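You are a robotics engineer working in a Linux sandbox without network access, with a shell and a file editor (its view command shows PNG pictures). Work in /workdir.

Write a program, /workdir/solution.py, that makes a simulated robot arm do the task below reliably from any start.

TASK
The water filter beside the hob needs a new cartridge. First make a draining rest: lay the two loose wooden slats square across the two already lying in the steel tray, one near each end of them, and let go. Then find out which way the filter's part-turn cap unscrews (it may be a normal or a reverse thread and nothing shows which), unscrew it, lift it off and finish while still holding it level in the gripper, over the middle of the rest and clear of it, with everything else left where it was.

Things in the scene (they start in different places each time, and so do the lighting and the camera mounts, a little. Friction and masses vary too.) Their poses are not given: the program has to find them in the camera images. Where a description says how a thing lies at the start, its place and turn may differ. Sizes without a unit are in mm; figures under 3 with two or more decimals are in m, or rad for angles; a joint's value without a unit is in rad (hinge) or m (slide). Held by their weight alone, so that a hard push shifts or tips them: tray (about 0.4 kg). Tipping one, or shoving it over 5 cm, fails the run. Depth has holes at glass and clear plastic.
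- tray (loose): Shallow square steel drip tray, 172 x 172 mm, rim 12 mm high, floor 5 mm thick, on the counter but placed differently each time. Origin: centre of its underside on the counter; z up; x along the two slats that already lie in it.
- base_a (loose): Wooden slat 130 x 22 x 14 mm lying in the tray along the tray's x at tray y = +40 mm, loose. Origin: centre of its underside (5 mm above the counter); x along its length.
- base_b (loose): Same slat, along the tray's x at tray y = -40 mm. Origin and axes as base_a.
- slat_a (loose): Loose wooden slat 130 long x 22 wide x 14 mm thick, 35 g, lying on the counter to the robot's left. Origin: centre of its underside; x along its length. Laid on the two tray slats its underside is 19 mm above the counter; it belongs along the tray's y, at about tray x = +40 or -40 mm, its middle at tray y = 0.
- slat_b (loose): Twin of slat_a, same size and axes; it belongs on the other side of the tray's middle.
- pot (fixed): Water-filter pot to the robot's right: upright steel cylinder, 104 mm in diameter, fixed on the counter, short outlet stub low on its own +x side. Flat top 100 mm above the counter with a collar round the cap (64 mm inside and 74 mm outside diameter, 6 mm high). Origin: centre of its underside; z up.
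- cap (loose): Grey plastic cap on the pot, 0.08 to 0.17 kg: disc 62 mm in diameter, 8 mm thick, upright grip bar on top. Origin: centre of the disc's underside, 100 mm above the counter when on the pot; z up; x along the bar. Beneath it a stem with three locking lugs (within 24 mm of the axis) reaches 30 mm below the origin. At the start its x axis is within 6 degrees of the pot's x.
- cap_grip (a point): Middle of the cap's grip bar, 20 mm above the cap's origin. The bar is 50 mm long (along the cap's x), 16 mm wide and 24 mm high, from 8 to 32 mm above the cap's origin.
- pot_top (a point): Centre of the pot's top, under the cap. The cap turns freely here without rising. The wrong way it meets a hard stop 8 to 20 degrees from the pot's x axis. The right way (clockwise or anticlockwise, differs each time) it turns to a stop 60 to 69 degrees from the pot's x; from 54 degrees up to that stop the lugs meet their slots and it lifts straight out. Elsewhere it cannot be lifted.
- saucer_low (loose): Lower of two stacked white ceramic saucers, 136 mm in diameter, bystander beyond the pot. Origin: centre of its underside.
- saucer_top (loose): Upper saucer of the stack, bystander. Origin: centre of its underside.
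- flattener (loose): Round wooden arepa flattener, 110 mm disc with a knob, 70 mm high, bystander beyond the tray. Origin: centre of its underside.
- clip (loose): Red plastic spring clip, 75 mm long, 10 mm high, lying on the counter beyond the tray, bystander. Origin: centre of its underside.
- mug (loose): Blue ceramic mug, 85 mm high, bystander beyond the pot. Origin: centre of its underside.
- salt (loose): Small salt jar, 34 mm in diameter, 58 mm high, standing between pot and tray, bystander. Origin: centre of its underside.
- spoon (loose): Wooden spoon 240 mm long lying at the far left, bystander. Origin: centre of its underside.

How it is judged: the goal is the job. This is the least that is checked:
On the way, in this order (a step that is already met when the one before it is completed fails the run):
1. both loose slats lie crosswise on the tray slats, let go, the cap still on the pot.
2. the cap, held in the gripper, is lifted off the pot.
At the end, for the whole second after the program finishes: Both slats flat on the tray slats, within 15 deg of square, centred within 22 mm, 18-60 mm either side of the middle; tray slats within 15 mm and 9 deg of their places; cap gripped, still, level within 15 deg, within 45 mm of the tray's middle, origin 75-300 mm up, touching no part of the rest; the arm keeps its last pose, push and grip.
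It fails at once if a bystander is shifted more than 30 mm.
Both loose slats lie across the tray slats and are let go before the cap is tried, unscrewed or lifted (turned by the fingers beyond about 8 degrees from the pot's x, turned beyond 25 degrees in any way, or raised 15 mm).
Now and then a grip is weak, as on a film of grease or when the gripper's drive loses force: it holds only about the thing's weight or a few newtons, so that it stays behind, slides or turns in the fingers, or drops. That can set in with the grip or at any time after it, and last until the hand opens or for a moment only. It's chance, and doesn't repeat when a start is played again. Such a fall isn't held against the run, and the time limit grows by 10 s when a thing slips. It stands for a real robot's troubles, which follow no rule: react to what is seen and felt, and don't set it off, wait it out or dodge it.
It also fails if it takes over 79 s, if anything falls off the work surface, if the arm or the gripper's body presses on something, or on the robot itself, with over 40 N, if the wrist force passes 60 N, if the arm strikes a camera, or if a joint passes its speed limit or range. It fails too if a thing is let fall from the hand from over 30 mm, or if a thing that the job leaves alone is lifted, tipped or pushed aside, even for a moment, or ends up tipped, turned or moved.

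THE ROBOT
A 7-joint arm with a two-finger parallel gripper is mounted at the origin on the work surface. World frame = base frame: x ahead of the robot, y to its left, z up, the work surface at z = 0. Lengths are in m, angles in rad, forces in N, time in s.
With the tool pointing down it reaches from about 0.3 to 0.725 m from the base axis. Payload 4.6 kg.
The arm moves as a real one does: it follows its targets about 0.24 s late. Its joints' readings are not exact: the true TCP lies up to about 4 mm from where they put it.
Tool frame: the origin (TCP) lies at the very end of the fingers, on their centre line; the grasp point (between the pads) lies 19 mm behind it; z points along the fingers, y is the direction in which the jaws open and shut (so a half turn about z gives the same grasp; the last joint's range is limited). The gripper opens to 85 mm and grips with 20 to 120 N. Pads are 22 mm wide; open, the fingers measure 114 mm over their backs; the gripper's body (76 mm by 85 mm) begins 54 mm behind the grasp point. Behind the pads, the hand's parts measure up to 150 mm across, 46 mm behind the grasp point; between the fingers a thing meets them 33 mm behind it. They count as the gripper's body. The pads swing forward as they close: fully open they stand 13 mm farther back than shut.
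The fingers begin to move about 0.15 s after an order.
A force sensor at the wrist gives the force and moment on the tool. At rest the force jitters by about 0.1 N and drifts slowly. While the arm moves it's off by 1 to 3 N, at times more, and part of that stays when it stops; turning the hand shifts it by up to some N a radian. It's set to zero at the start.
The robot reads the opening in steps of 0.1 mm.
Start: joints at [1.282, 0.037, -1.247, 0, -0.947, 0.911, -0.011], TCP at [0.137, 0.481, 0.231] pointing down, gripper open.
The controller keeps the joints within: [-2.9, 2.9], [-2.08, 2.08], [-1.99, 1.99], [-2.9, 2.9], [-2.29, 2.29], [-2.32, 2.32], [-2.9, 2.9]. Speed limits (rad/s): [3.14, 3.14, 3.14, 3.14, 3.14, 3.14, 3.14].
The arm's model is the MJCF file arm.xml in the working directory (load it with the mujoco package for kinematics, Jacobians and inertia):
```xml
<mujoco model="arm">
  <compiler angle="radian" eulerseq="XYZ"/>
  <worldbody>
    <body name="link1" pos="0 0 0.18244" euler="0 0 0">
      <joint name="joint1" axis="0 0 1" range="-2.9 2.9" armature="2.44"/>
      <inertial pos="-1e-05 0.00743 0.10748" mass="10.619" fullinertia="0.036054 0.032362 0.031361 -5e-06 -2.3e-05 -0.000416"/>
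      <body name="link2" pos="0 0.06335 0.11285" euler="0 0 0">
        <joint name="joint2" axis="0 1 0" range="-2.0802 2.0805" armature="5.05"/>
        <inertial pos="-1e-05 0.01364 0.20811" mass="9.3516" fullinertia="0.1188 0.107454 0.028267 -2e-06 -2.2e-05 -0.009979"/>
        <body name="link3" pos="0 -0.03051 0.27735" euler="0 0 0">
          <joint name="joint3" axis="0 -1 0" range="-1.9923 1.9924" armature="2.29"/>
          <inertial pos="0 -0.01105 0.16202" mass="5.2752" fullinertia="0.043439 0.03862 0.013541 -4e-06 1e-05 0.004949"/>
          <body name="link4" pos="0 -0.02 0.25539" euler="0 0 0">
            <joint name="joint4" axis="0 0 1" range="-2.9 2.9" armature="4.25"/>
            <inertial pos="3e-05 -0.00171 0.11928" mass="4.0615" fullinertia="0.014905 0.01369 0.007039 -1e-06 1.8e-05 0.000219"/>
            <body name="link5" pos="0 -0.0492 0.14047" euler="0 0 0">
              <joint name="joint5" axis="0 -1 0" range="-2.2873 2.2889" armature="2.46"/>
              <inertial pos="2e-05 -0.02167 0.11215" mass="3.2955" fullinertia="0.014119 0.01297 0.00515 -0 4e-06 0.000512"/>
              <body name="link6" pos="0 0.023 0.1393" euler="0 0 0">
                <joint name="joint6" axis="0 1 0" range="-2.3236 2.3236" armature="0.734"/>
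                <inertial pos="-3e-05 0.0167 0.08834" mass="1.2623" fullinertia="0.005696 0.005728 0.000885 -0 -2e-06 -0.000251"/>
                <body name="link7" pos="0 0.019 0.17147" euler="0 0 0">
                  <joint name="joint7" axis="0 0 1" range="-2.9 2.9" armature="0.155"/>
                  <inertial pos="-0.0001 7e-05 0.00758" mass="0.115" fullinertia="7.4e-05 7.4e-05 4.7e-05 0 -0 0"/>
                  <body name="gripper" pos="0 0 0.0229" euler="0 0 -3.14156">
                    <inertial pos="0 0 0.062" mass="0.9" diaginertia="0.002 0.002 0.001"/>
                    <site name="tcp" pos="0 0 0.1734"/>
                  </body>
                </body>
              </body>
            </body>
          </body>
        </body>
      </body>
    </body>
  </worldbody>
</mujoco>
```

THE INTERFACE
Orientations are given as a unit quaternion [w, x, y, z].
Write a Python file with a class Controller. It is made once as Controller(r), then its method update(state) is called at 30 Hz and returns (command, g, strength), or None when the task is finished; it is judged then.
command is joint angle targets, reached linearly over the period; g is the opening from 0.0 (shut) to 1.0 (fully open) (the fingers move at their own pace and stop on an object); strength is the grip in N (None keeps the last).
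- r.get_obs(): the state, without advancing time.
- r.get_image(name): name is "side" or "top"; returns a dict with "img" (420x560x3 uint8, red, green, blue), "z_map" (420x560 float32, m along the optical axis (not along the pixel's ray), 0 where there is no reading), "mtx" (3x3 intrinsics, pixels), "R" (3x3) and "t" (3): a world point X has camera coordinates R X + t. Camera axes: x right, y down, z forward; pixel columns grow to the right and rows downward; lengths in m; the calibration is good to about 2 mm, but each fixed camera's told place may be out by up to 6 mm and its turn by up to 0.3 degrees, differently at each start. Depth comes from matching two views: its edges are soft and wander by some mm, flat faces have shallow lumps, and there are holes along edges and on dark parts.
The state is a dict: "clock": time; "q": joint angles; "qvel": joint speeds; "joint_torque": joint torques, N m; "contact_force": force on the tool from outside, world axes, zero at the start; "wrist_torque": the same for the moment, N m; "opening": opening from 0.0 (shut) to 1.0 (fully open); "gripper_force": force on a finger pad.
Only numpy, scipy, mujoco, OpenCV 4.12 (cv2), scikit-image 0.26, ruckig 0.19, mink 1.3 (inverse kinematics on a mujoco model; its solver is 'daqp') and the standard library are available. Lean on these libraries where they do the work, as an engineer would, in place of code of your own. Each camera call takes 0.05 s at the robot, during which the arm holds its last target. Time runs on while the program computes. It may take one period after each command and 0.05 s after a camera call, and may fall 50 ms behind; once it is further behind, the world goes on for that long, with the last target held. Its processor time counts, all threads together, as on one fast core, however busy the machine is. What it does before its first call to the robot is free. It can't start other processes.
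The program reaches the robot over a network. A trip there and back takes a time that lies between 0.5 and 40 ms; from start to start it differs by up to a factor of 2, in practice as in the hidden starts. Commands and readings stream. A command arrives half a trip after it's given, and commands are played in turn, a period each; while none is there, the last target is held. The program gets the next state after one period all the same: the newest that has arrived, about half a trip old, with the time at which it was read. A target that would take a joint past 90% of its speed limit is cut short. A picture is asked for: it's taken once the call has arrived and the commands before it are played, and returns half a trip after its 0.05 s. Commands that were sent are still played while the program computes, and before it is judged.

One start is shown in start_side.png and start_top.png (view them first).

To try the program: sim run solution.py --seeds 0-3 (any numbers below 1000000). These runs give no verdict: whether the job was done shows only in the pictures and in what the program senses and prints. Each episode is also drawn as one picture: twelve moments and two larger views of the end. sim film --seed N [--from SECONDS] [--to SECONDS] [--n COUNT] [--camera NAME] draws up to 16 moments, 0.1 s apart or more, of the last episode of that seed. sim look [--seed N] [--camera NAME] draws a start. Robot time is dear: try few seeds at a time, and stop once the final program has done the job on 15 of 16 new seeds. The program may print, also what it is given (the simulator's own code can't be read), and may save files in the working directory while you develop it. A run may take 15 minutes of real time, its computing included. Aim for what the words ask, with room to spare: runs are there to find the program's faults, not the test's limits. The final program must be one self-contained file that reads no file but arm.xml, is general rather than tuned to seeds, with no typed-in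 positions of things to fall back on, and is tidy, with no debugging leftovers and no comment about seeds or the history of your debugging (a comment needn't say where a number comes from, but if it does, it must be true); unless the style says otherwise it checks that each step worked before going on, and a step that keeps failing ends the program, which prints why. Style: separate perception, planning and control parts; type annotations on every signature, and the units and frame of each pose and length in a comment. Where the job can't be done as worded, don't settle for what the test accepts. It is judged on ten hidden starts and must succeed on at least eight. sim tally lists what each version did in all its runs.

View /workdir/start_side.png

View /workdir/start_top.png

```bash
cd /workdir; ls -la; sim --help; sim run --help; nproc; python -V
```

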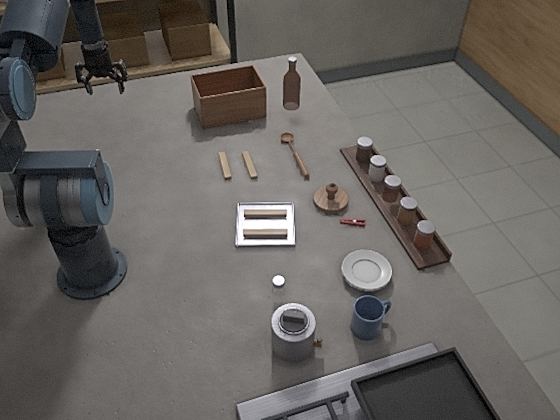

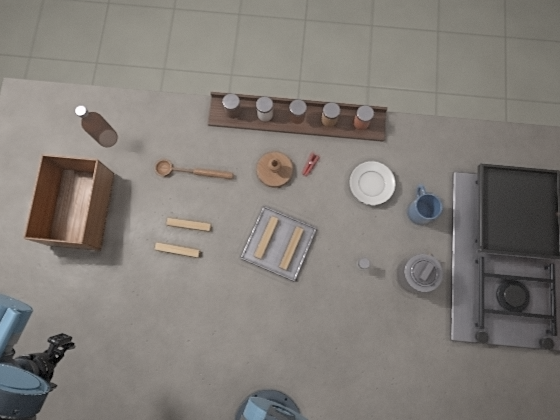

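```text
total 628
drwxr-xr-x  3 agent agent   4096 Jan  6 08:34 .
drwxr-xr-x 23 root  root    4096 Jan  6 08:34 ..
-rw-r--r--  1 agent agent   2422 Jan  1  1970 arm.xml
drwxr-xr-x  2 agent agent   4096 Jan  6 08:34 pics
-rw-r--r--  1 agent agent 340701 Jan  1  1970 start_side.png
-rw-r--r--  1 agent agent 280817 Jan  1  1970 start_top.png
usage: sim [-h] {run,look,film,tally} ...

positional arguments:
  {run,look,film,tally}

options:
  -h, --help            show this help message and exit
usage: sim run [-h] [--seeds SEEDS] [--film] program

positional arguments:
  program

options:
  -h, --help     show this help message and exit
  --seeds SEEDS
  --film
4
Python 3.13.15
```

```bash
cd /workdir; mkdir -p data; cat > grab.py <<'E'
import numpy as np, pickle, time, os, glob
class Controller:
    def __init__(s,r):
        s.r=r
        d={'obs':r.get_obs()}
        for k in range(3):
            for n in ('side','top'): d[n,k]=r.get_image(n)
        print(d['obs'], r.get_obs()['clock'])
        pickle.dump(d,open('/workdir/data/g_%d.pkl'%time.time_ns(),'wb'))
    def update(s,st): return None
E
sim run grab.py --seeds 0-7; ls data pics; sim look --help; sim film --help
```

```text
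seed 0: ran (1.77 s)
  peaks (forces smoothed over 0.04 s; joint_speed as a share of its limit): {'wrist_N': 0.04, 'joint_speed': 0.0}
  printed:
    {'clock': 0.0, 'q': array([ 1.28169871e+00,  3.71795416e-02, -1.24720964e+00,  5.98582804e-05,
           -9.47189440e-01,  9.10695311e-01, -1.12980694e-02]), 'qvel': array([-0.00301867, -0.00125476, -0.0025031 , -0.00017984,  0.00193321,
            0.00526895,  0.00029503]), 'joint_torque': array([-3.98524717e-03, -5.01299477e+01,  4.82491683e+01, -2.48198297e+00,
            7.13600887e+00, -1.60587283e-04,  4.45647169e-03]), 'contact_force': array([0., 0., 0.]), 'wrist_torque': array([-0.00262429, -0.00169749, -0.00394735]), 'gripper_force': 0.0, 'opening': 0.9999531615925058} 0.4583
seed 1: ran (1.76 s)
  peaks (forces smoothed over 0.04 s; joint_speed as a share of its limit): {'wrist_N': 0.04, 'joint_speed': 0.0}
  printed:
    {'clock': 0.0, 'q': array([ 1.28169999e+00,  3.71807182e-02, -1.24721143e+00,  5.85802655e-05,
           -9.47189078e-01,  9.10698707e-01, -1.13006072e-02]), 'qvel': array([-0.00258076, -0.00014261,  0.00321035,  0.00241084,  0.00230912,
            0.00299583,  0.00115298]), 'joint_torque': array([-3.33996986e-03, -5.01251463e+01,  4.82514765e+01, -2.47626735e+00,
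            7.14028596e+00,  1.68351589e-03,  4.38129349e-03]), 'contact_force': array([0., 0., 0.]), 'wrist_torque': array([ 0.00389528, -0.00891223,  0.00263677]), 'gripper_force': 0.0, 'opening': 0.9999531615925058} 0.45
seed 2: ran (1.8 s)
  peaks (forces smoothed over 0.04 s; joint_speed as a share of its limit): {'wrist_N': 0.04, 'joint_speed': 0.0}
  printed:
    {'clock': 0.0, 'q': array([ 1.28170172e+00,  3.71807622e-02, -1.24721060e+00,  5.97385501e-05,
           -9.47190475e-01,  9.10699737e-01, -1.12997515e-02]), 'qvel': array([ 0.00184278,  0.00105223,  0.00177167, -0.00236305,  0.00193944,
            0.00146781,  0.00022729]), 'joint_torque': array([-4.07186764e-03, -5.01295535e+01,  4.82443004e+01, -2.48203534e+00,
            7.13732428e+00,  1.65282059e-04, -7.37083737e-04]), 'contact_force': array([0., 0., 0.]), 'wrist_torque': array([ 0.00098101,  0.00511801, -0.00278746]), 'gripper_force': 0.0, 'opening': 0.9999531615925058} 0.4833
seed 3: ran (1.84 s)
  peaks (forces smoothed over 0.04 s; joint_speed as a share of its limit): {'wrist_N': 0.04, 'joint_speed': 0.0}
  printed:
    {'clock': 0.0, 'q': array([ 1.28170047e+00,  3.71805312e-02, -1.24721188e+00,  5.95926402e-05,
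           -9.47187350e-01,  9.10698030e-01, -1.12993467e-02]), 'qvel': array([ 0.00027961,  0.00164326, -0.00061395, -0.0016658 ,  0.00048858,
           -0.00109941, -0.00016324]), 'joint_torque': array([ 8.02882043e-04, -5.01275031e+01,  4.82468072e+01, -2.48642030e+00,
            7.13719945e+00,  2.95217922e-03,  5.38338206e-03]), 'contact_force': array([0., 0., 0.]), 'wrist_torque': array([-0.00259248, -0.00360402, -0.00551117]), 'gripper_force': 0.0, 'opening': 0.9999531615925058} 0.525
seed 4: ran (1.76 s)
  peaks (forces smoothed over 0.04 s; joint_speed as a share of its limit): {'wrist_N': 0.04, 'joint_speed': 0.0}
  printed:
    {'clock': 0.0, 'q': array([ 1.28170029e+00,  3.71807723e-02, -1.24721096e+00,  6.06221451e-05,
           -9.47188810e-01,  9.10697943e-01, -1.13021329e-02]), 'qvel': array([-0.00088985, -0.00134436, -0.0013978 ,  0.00052643,  0.00163713,
            0.00012282, -0.00017101]), 'joint_torque': array([-2.34877459e-03, -5.01334393e+01,  4.82450525e+01, -2.48115481e+00,
            7.13501520e+00,  6.48632750e-03, -1.90024069e-03]), 'contact_force': array([0., 0., 0.]), 'wrist_torque': array([ 0.01023654, -0.00735231,  0.01099287]), 'gripper_force': 0.0, 'opening': 0.9999531615925058} 0.45
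seed 5: ran (1.84 s)
  peaks (forces smoothed over 0.04 s; joint_speed as a share of its limit): {'wrist_N': 0.04, 'joint_speed': 0.0}
  printed:
    {'clock': 0.0, 'q': array([ 1.28170057e+00,  3.71794109e-02, -1.24721130e+00,  5.76346651e-05,
           -9.47188566e-01,  9.10696330e-01, -1.13025217e-02]), 'qvel': array([-0.00149285, -0.00266908,  0.00088768, -0.00022653,  0.00180859,
           -0.00305426, -0.00190727]), 'joint_torque': array([-3.46090983e-04, -5.01346055e+01,  4.82494532e+01, -2.48863040e+00,
            7.13414876e+00, -1.02715672e-03,  6.41588145e-03]), 'contact_force': array([0., 0., 0.]), 'wrist_torque': array([-0.0008651 ,  0.00231561,  0.00371195]), 'gripper_force': 0.0, 'opening': 0.9999531615925058} 0.525
seed 6: ran (1.82 s)
  peaks (forces smoothed over 0.04 s; joint_speed as a share of its limit): {'wrist_N': 0.04, 'joint_speed': 0.0}
  printed:
    {'clock': 0.0, 'q': array([ 1.28169859e+00,  3.71792000e-02, -1.24721134e+00,  5.90418215e-05,
           -9.47190901e-01,  9.10699515e-01, -1.13003003e-02]), 'qvel': array([ 1.73414449e-04, -1.57879155e-03, -9.78609102e-04,  7.47935281e-04,
            1.09809460e-03, -6.01365509e-05,  1.12593551e-04]), 'joint_torque': array([ 1.72311013e-03, -5.01253951e+01,  4.82493732e+01, -2.48112163e+00,
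            7.13202711e+00,  2.62645467e-03,  1.02899657e-03]), 'contact_force': array([0., 0., 0.]), 'wrist_torque': array([0.0045035 , 0.00163887, 0.00208875]), 'gripper_force': 0.0, 'opening': 0.9999531615925058} 0.5
seed 7: ran (1.84 s)
  peaks (forces smoothed over 0.04 s; joint_speed as a share of its limit): {'wrist_N': 0.04, 'joint_speed': 0.0}
  printed:
    {'clock': 0.0, 'q': array([ 1.28169906e+00,  3.71808161e-02, -1.24721162e+00,  5.71416033e-05,
           -9.47188800e-01,  9.10696745e-01, -1.13003678e-02]), 'qvel': array([ 0.00011156,  0.00024836,  0.00243456, -0.00189611,  0.00159212,
            0.00189428, -0.00129244]), 'joint_torque': array([ 5.86690524e-03, -5.01328828e+01,  4.82413876e+01, -2.47667837e+00,
            7.13466217e+00, -5.32266333e-03,  4.80937001e-03]), 'contact_force': array([0., 0., 0.]), 'wrist_torque': array([-0.00549731,  0.00368146,  0.00997332]), 'gripper_force': 0.0, 'opening': 0.9999531615925058} 0.525
8 run
data:
g_1799224667888442570.pkl
g_1799224667897962317.pkl
g_1799224667899515538.pkl
g_1799224667927233768.pkl
g_1799224673093478323.pkl
g_1799224673232392303.pkl
g_1799224673247661914.pkl
g_1799224673474236716.pkl

pics:
usage: sim look [-h] [--seed SEED] [--camera CAMERA]

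options:
  -h, --help       show this help message and exit
  --seed SEED
  --camera CAMERA
usage: sim film [-h] [--seed SEED] [--from START] [--to STOP] [--n N]
                [--camera CAMERA]

options:
  -h, --help       show this help message and exit
  --seed SEED
  --from START
  --to STOP
  --n N
  --camera CAMERA
```

```bash
cd /workdir; cat > look.py <<'E'
import numpy as np,pickle,glob,cv2
np.set_printoptions(precision=4,suppress=True)
fs=sorted(glob.glob('data/g_*.pkl'))
def cloud(im):
    z=im['z_map'];K=im['mtx'];v,u=np.mgrid[:420,:560]
    P=np.stack([(u-K[0,2])/K[0,0]*z,(v-K[1,2])/K[1,1]*z,z],-1)
    return (P-im['t'])@im['R']
rows=[]
for f in fs:
    d=pickle.load(open(f,'rb'))
    for n in('top','side'):
        im=d[n,0];print(n,im['mtx'][[0,1,0,1],[0,1,2,2]],-im['R'].T@im['t'],im['R'][2], np.std((d[n,0]['z_map']-d[n,1]['z_map'])[(d[n,0]['z_map']>0)&(d[n,1]['z_map']>0)]))
    rows.append(np.hstack([d['top',0]['img'],d['side',0]['img']])[...,::-1])
cv2.imwrite('all.png',np.vstack([np.hstack(rows[i:i+2]) for i in range(0,8,2)]))
d=pickle.load(open(fs[0],'rb'))
o=[]
for n,sl in(('top',np.s_[140:320,130:470]),('side',np.s_[130:380,150:490])):
    im=d[n,0];h=cloud(im)[...,2]
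    c=cv2.applyColorMap(np.clip((h+.01)/.05*255,0,255).astype('u1'),cv2.COLORMAP_JET);c[im['z_map']==0]=0
    o.append(cv2.resize(np.hstack([im['img'][...,::-1][sl],c[sl]]),None,fx=3,fy=3,interpolation=0))
cv2.imwrite('v.png',np.vstack(o))
E
python look.py
```

View /workdir/all.png

View /workdir/v.png

```text
top [457.71   457.71   282.9083 213.3143] [ 0.3135 -0.0068  1.3158] [ 0.1967 -0.0028 -0.9805] 0.0063722488
side [532.58   532.58   282.2201 208.8696] [ 0.1929 -1.0229  1.1402] [ 0.2433  0.6756 -0.696 ] 0.0118672075
top [457.71   457.71   282.9083 213.3143] [0.296  0.0038 1.3369] [ 0.2039  0.0011 -0.979 ] 0.0061209565
side [532.58   532.58   282.2201 208.8696] [ 0.1924 -1.0086  1.1546] [ 0.2414  0.6692 -0.7028] 0.009552381
top [457.71   457.71   282.9083 213.3143] [0.3204 0.004  1.3431] [ 0.1725  0.0091 -0.985 ] 0.0064567626
side [532.58   532.58   282.2201 208.8696] [ 0.1724 -0.9991  1.1408] [ 0.2538  0.666  -0.7015] 0.009926739
top [457.71   457.71   282.9083 213.3143] [0.3074 0.0208 1.3422] [ 0.2002 -0.0226 -0.9795] 0.006698147
side [532.58   532.58   282.2201 208.8696] [ 0.1887 -1.0047  1.1763] [ 0.2528  0.6546 -0.7125] 0.013206472
top [457.71   457.71   282.9083 213.3143] [ 0.297  -0.0093  1.3403] [ 0.2048  0.014  -0.9787] 0.006694162
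side [532.58   532.58   282.2201 208.8696] [ 0.2081 -1.0358  1.1691] [ 0.2137  0.6767 -0.7046] 0.012010341
top [457.71   457.71   282.9083 213.3143] [ 0.2928 -0.0056  1.3209] [ 0.2084  0.0156 -0.9779] 0.00662487
side [532.58   532.58   282.2201 208.8696] [ 0.1744 -1.0272  1.1606] [ 0.2357  0.6736 -0.7005] 0.0118313525
top [457.71   457.71   282.9083 213.3143] [ 0.3331 -0.0103  1.3304] [ 0.1823 -0.0015 -0.9832] 0.005862884
side [532.58   532.58   282.2201 208.8696] [ 0.193  -1.0224  1.1534] [ 0.2378  0.6786 -0.695 ] 0.009862776
top [457.71   457.71   282.9083 213.3143] [0.3059 0.0156 1.328 ] [ 0.1931 -0.0176 -0.981 ] 0.0064808815
side [532.58   532.58   282.2201 208.8696] [ 0.1754 -1.0119  1.16  ] [ 0.2496  0.6748 -0.6945] 0.0112116905
```

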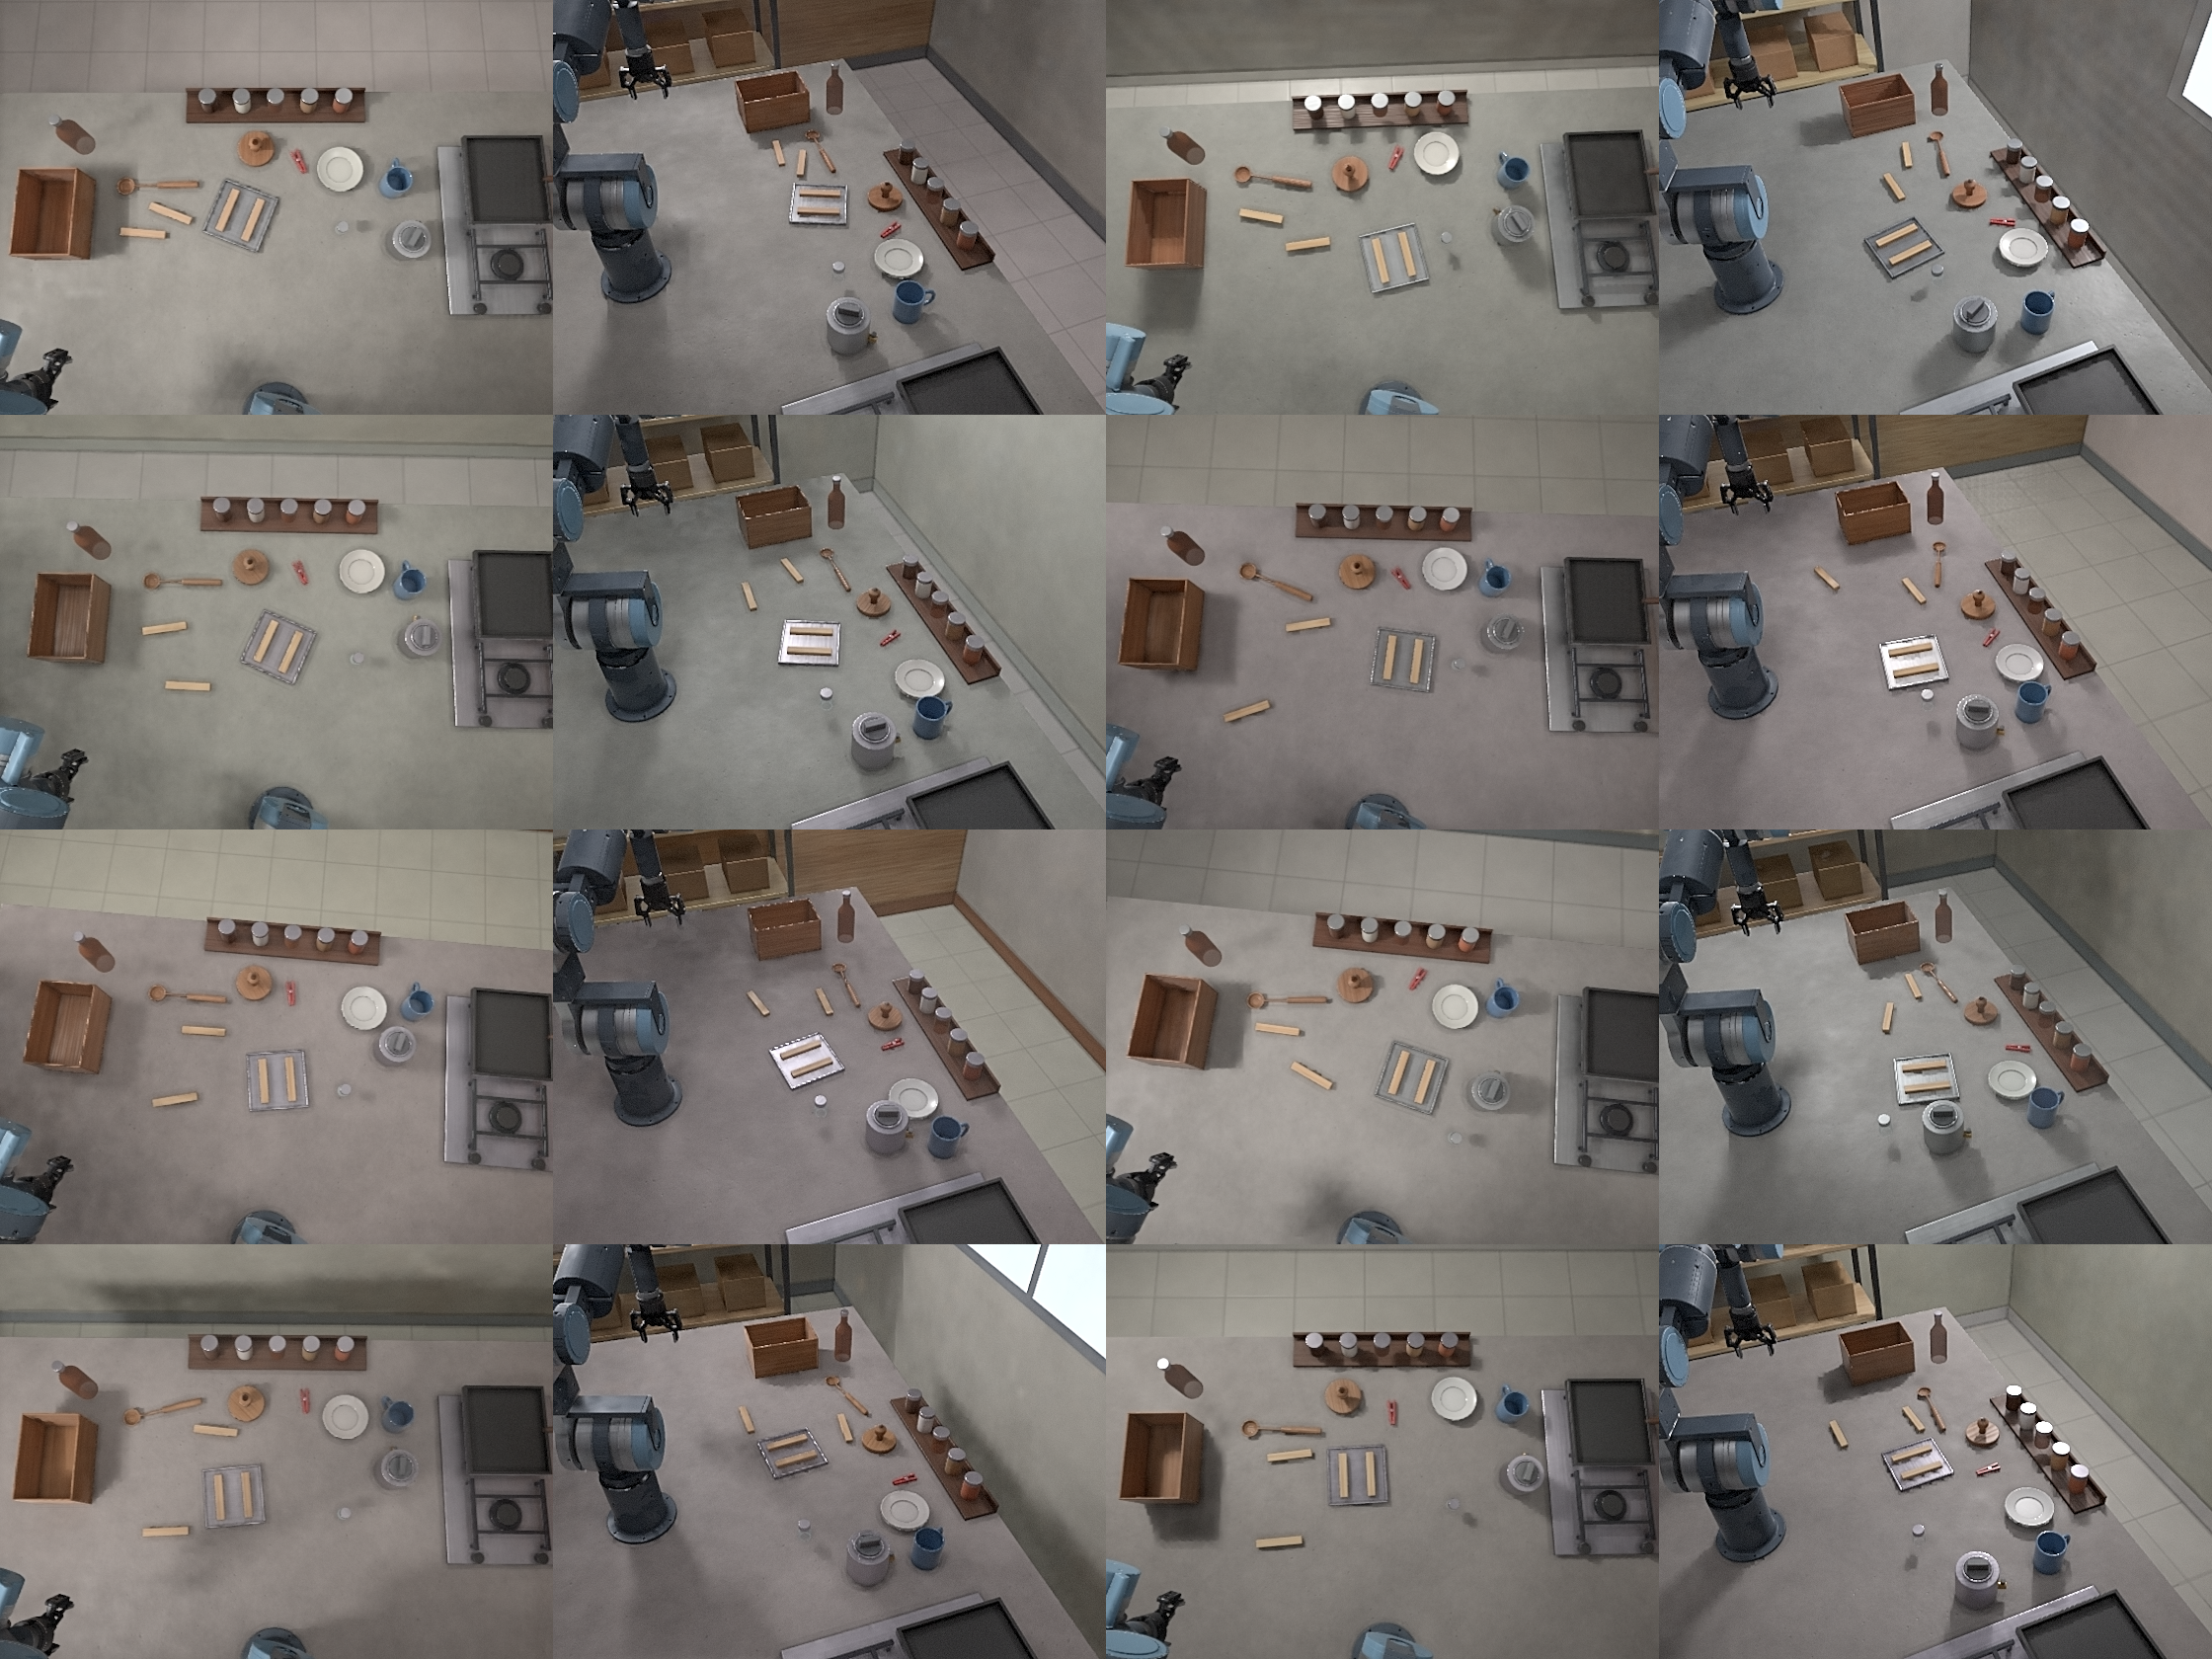

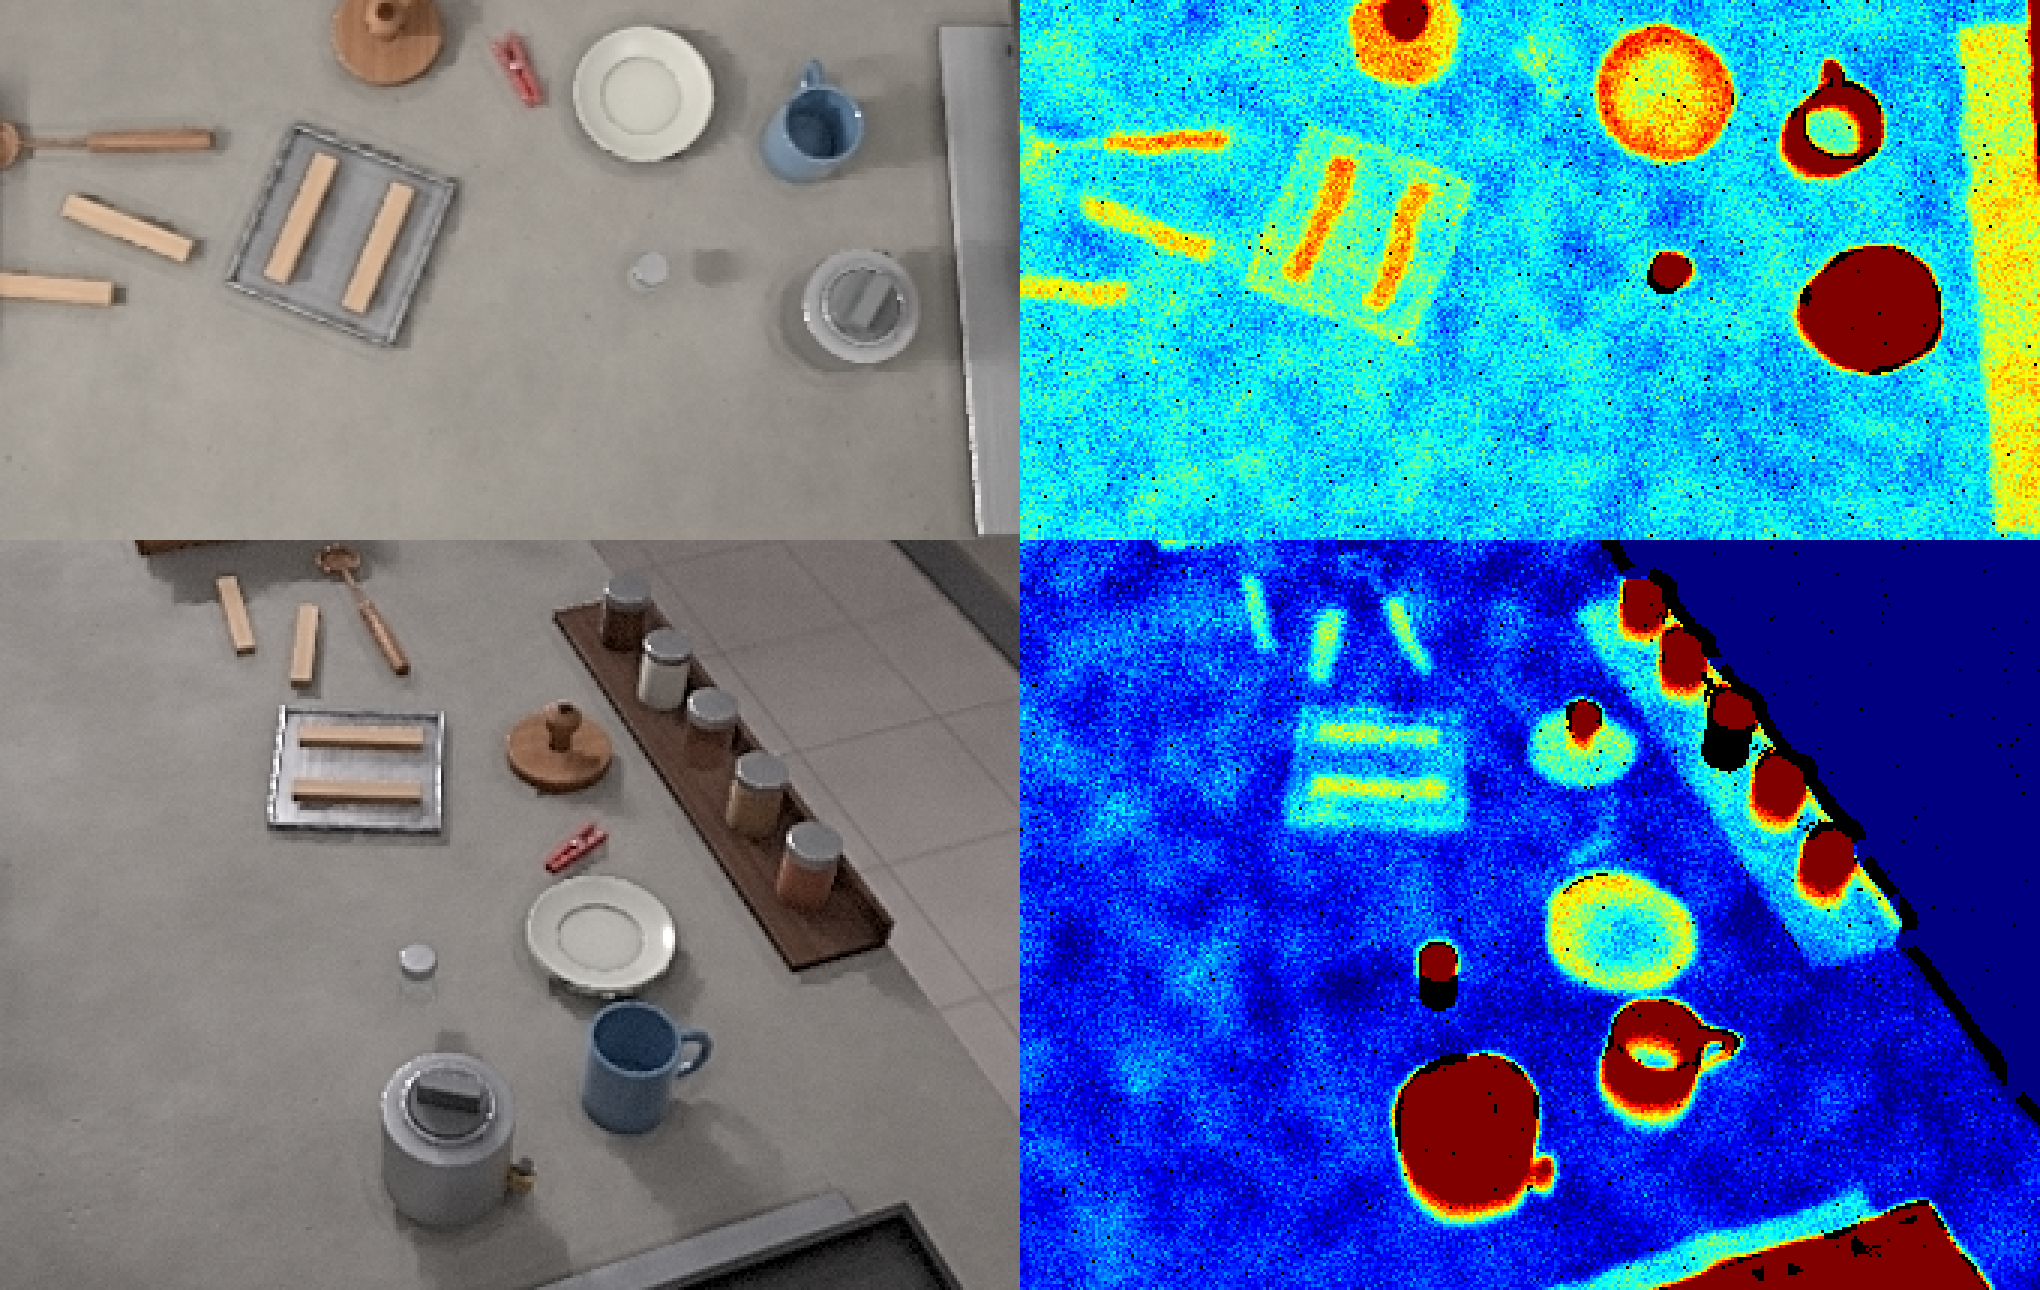

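```bash
cd /workdir; cat > look2.py <<'E'
exec(open('look.py').read().split('rows=[]')[0])
from scipy import ndimage as ni
def ortho(im,c,z,half=.07,res=.0005,key='img'):
    g=np.arange(-half,half,res);X,Y=np.meshgrid(c[0]+g,c[1]-g)
    P=np.stack([X,Y,np.full_like(X,z)],-1)@im['R'].T+im['t'];p=P@im['mtx'].T
    return cv2.remap(im[key],(p[...,0]/p[...,2]).astype('f4'),(p[...,1]/p[...,2]).astype('f4'),cv2.INTER_CUBIC if key=='img' else cv2.INTER_NEAREST)
cols=[]
for f in fs:
    d=pickle.load(open(f,'rb'));col=[]
    for n in('top','side'):
        im=dict(d[n,0]);im['img']=np.mean([d[n,k]['img'] for k in range(3)],0).astype('u1')
        im['z_map']=np.median([d[n,k]['z_map'] for k in range(3)],0)
        P=cloud(im);im['h']=P[...,2].astype('f4')
        T=P[(abs(P[...,2])<.02)&(P[...,0]>.2)&(P[...,0]<.8)&(abs(P[...,1])<.5)]
        A=np.c_[T[:,:2]-[.5,0],np.ones(len(T))];w=np.ones(len(T),bool)
        for _ in range(5): co=np.linalg.lstsq(A[w],T[w,2])[0];w=abs(A@co-T[:,2])<.005
        if n=='top':
            m=(P[...,2]>.093)&(P[...,2]<.15)&(P[...,0]>.3)&(P[...,0]<.7)&(P[...,1]<-.1)&(P[...,1]>-.52)
            l,k=ni.label(m);m=l==1+np.argmax(np.bincount(l.ravel())[1:]);c=P[m].mean(0)
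        print(n,co,c)
        col.append(np.clip(ortho(im,c,.132)[...,::-1]*1.3,0,255).astype('u1'))
        col.append(cv2.applyColorMap(np.clip((ortho(im,c,.132,key='h')-co[2]-.08)/.06*255,0,255).astype('u1'),cv2.COLORMAP_JET))
    cols.append(np.vstack(col))
cv2.imwrite('v.png',np.hstack(cols))
E
python look2.py
```

View /workdir/v.png

```text
top [0.0006 0.0018 0.0075] [ 0.4748 -0.361   0.1122]
side [-0.0038  0.0031 -0.0025] [ 0.4748 -0.361   0.1122]
top [-0.0011  0.005  -0.0011] [ 0.5009 -0.3512  0.1047]
side [-0.0024 -0.     -0.0019] [ 0.5009 -0.3512  0.1047]
top [-0.0002 -0.0032  0.0037] [ 0.5118 -0.378   0.1109]
side [ 0.0031 -0.0041 -0.0041] [ 0.5118 -0.378   0.1109]
top [0.0033 0.0006 0.0069] [ 0.548  -0.3399  0.1122]
side [0.0052 0.0023 0.0035] [ 0.548  -0.3399  0.1122]
top [-0.0013 -0.0004 -0.0057] [ 0.5716 -0.3187  0.1024]
side [-0.0006  0.0031  0.0028] [ 0.5716 -0.3187  0.1024]
top [ 0.0038 -0.0007 -0.001 ] [ 0.4434 -0.2801  0.1053]
side [ 0.0018 -0.     -0.0008] [ 0.4434 -0.2801  0.1053]
top [ 0.0007 -0.0046  0.0042] [ 0.5276 -0.3383  0.1106]
side [ 0.0039 -0.      0.0037] [ 0.5276 -0.3383  0.1106]
top [0.     0.0004 0.0012] [ 0.4891 -0.3854  0.1074]
side [0.0009 0.0031 0.0078] [ 0.4891 -0.3854  0.1074]
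```

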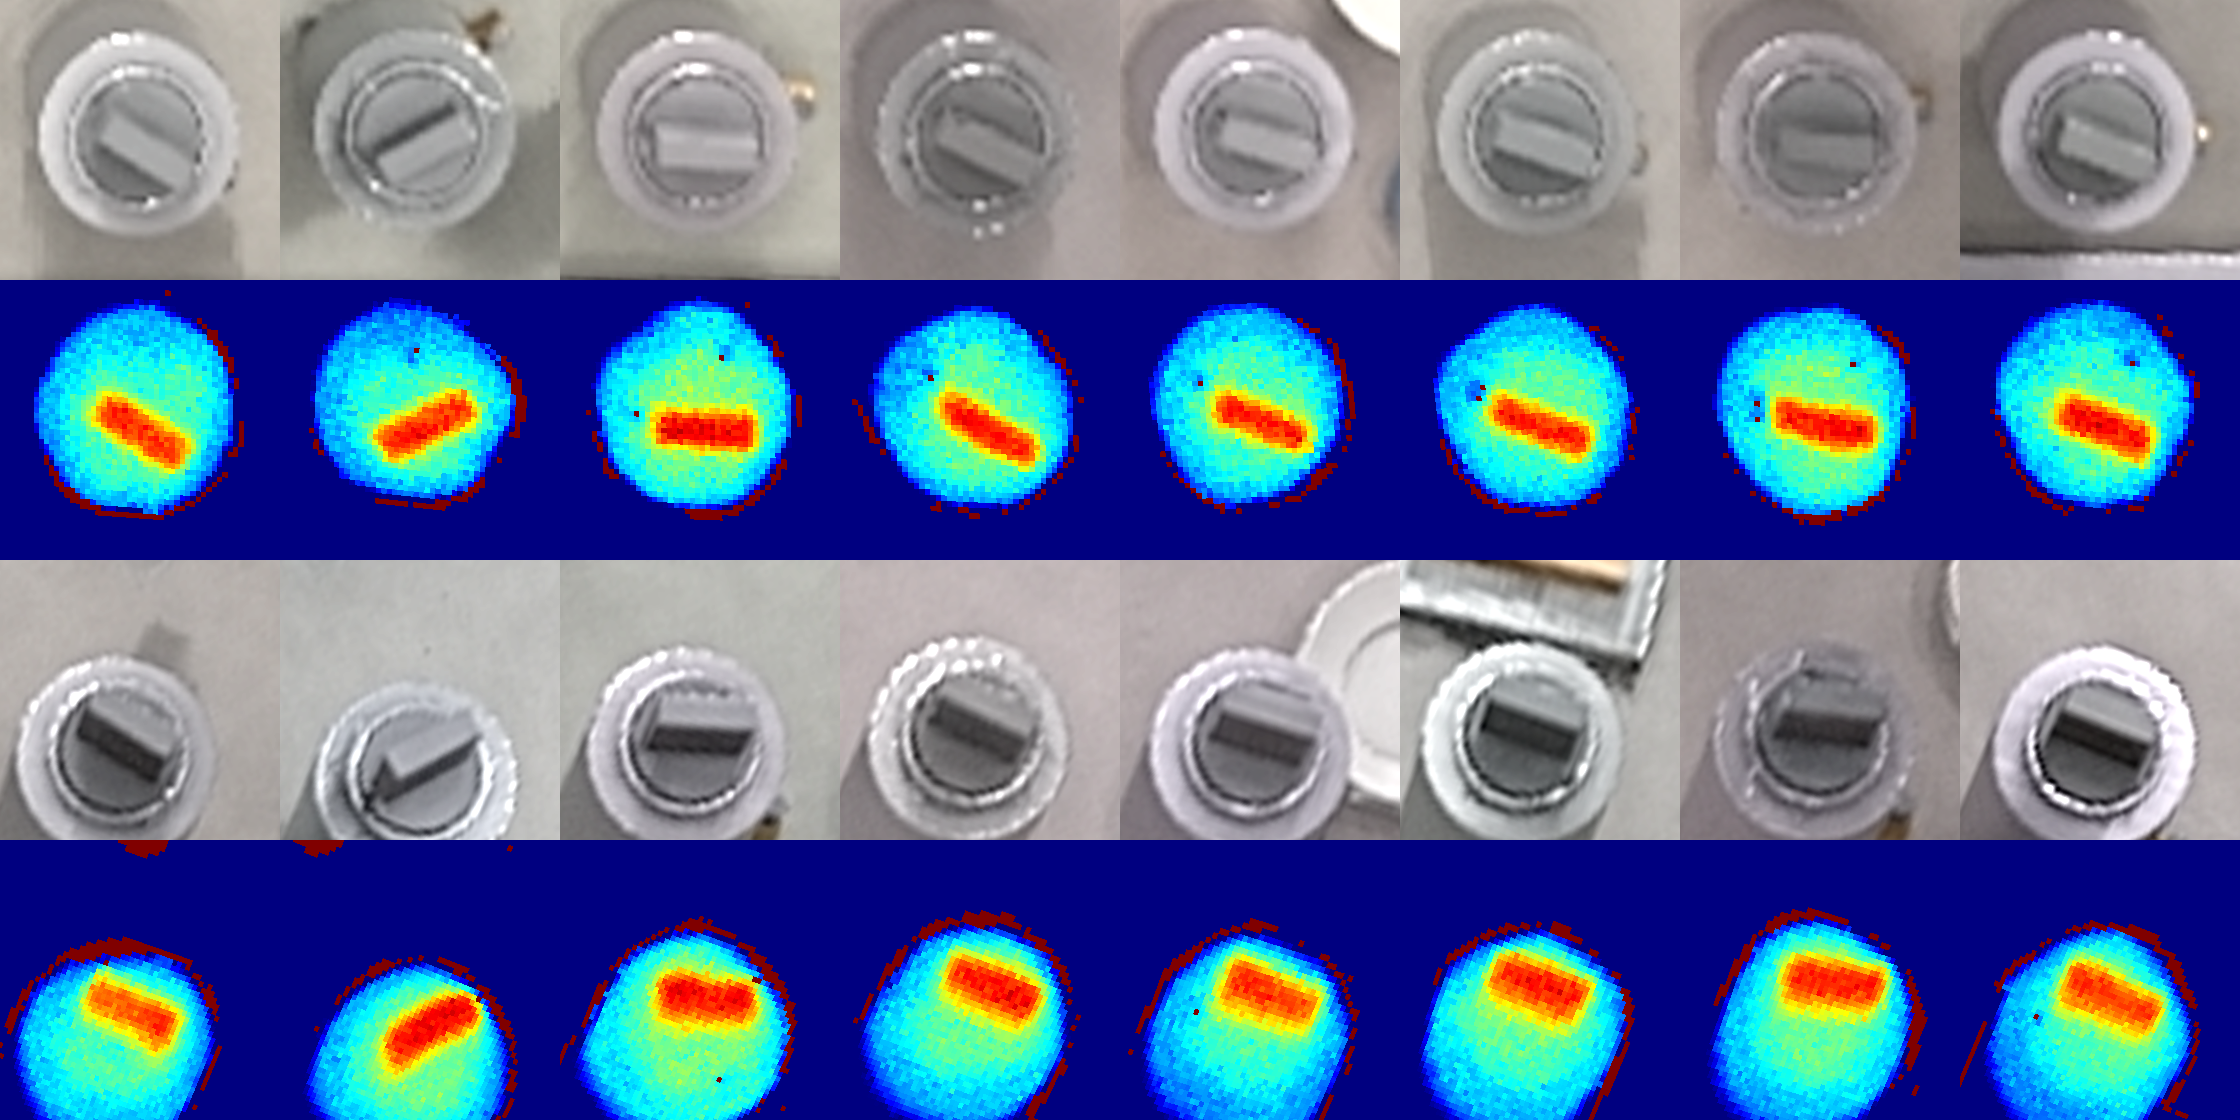

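```bash
cd /workdir; cat > probe.py <<'E'
import numpy as np, pickle, mujoco, mink
from scipy.spatial.transform import Rotation as Ro
class Controller:
    def __init__(s,r):
        s.m=mujoco.MjModel.from_xml_path('arm.xml');s.c=mink.Configuration(s.m);s.f=mink.Configuration(s.m)
        s.r=r;s.st=r.get_obs();s.c.update(s.st['q'])
        s.t=mink.FrameTask('tcp','site',1,1);s.p=mink.PostureTask(s.m,1e-2);s.p.set_target(s.st['q'])
        T=s.c.get_transform_frame_to_world('tcp','site');print(T.as_matrix())
        s.x=T.translation().copy();s.R=T.rotation();s.g=1;s.log=[];s.gen=s.run()
    def go(s,x,T):
        a=s.x.copy();n=int(T*30)
        for i in range(1,n+1):
            u=i/n;s.x=a+(np.array(x)-a)*(10*u**3-15*u**4+6*u**5);yield
    def wait(s,T):
        for i in range(int(T*30)): yield
    def run(s):
        s.g=0
        yield from s.go([.3,.25,.1],1.3);yield from s.go([.3,.25,.008],.8);yield from s.wait(1)
        f0=s.st['contact_force'][2]
        while s.st['contact_force'][2]-f0<12 and s.x[2]>-.01: s.x[2]-=.004/30;yield
        yield from s.wait(1)
        yield from s.go([.3,.25,.012],.4);s.g=.55;yield from s.wait(1)
        f0=s.st['contact_force'][2]
        while s.st['contact_force'][2]-f0<5 and s.x[2]>-.02: s.x[2]-=.008/30;yield
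        yield from s.wait(.5)
        yield from s.go([.3,.25,.05],.5);yield from s.wait(.5)
    def update(s,st):
        s.st=st
        try: next(s.gen)
        except StopIteration: pickle.dump(s.log,open('data/probe.pkl','wb'));return None
        s.t.set_target(mink.SE3.from_rotation_and_translation(s.R,s.x))
        for _ in range(3): s.c.integrate_inplace(mink.solve_ik(s.c,[s.t,s.p],1,'daqp',1e-6),1)
        s.f.update(st['q'])
        s.log.append(np.r_[st['clock'],s.x,s.f.get_transform_frame_to_world('tcp','site').translation(),st['contact_force'],st['wrist_torque'],st['opening'],st['gripper_force'],s.g,s.c.q-st['q']])
        return s.c.q.copy(),s.g,40
E
sim run probe.py --seeds 0; python -c "
import pickle,numpy as np
np.set_printoptions(precision=2,suppress=True,linewidth=200)
L=np.array(pickle.load(open('data/probe.pkl','rb')));L[:,1:7]*=1000
print(L[::3,:16])"; python -c "import matplotlib"
```

```text
seed 0: ran (13.28 s)
  peaks (forces smoothed over 0.04 s; joint_speed as a share of its limit): {'wrist_N': 57.91, 'joint_speed': 0.26}
  printed:
    [[ 2.74255263e-01  9.61656898e-01 -2.49249578e-04  1.37046225e-01]
     [ 9.61656689e-01 -2.74255368e-01 -6.36638698e-04  4.80648718e-01]
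     [-6.80586030e-04 -6.50910104e-05 -9.99999766e-01  2.31018204e-01]
     [ 0.00000000e+00  0.00000000e+00  0.00000000e+00  1.00000000e+00]]
seed 0 drawn, picture: /workdir/pics/film_9_0.png
1 run
[[  0.   137.07 480.61 ...   1.     0.     0.  ]
 [  0.09 138.54 478.53 ...   1.     0.     0.  ]
 [  0.19 144.11 470.64 ...   0.97   0.     0.  ]
 ...
 [ 11.69 300.   250.   ...   0.55   0.     0.55]
 [ 11.79 300.   250.   ...   0.55   0.     0.55]
 [ 11.89 300.   250.   ...   0.55   0.     0.55]]
Traceback (most recent call last):
  File "<string>", line 1, in <module>
    import matplotlib
ModuleNotFoundError: No module named 'matplotlib'
```

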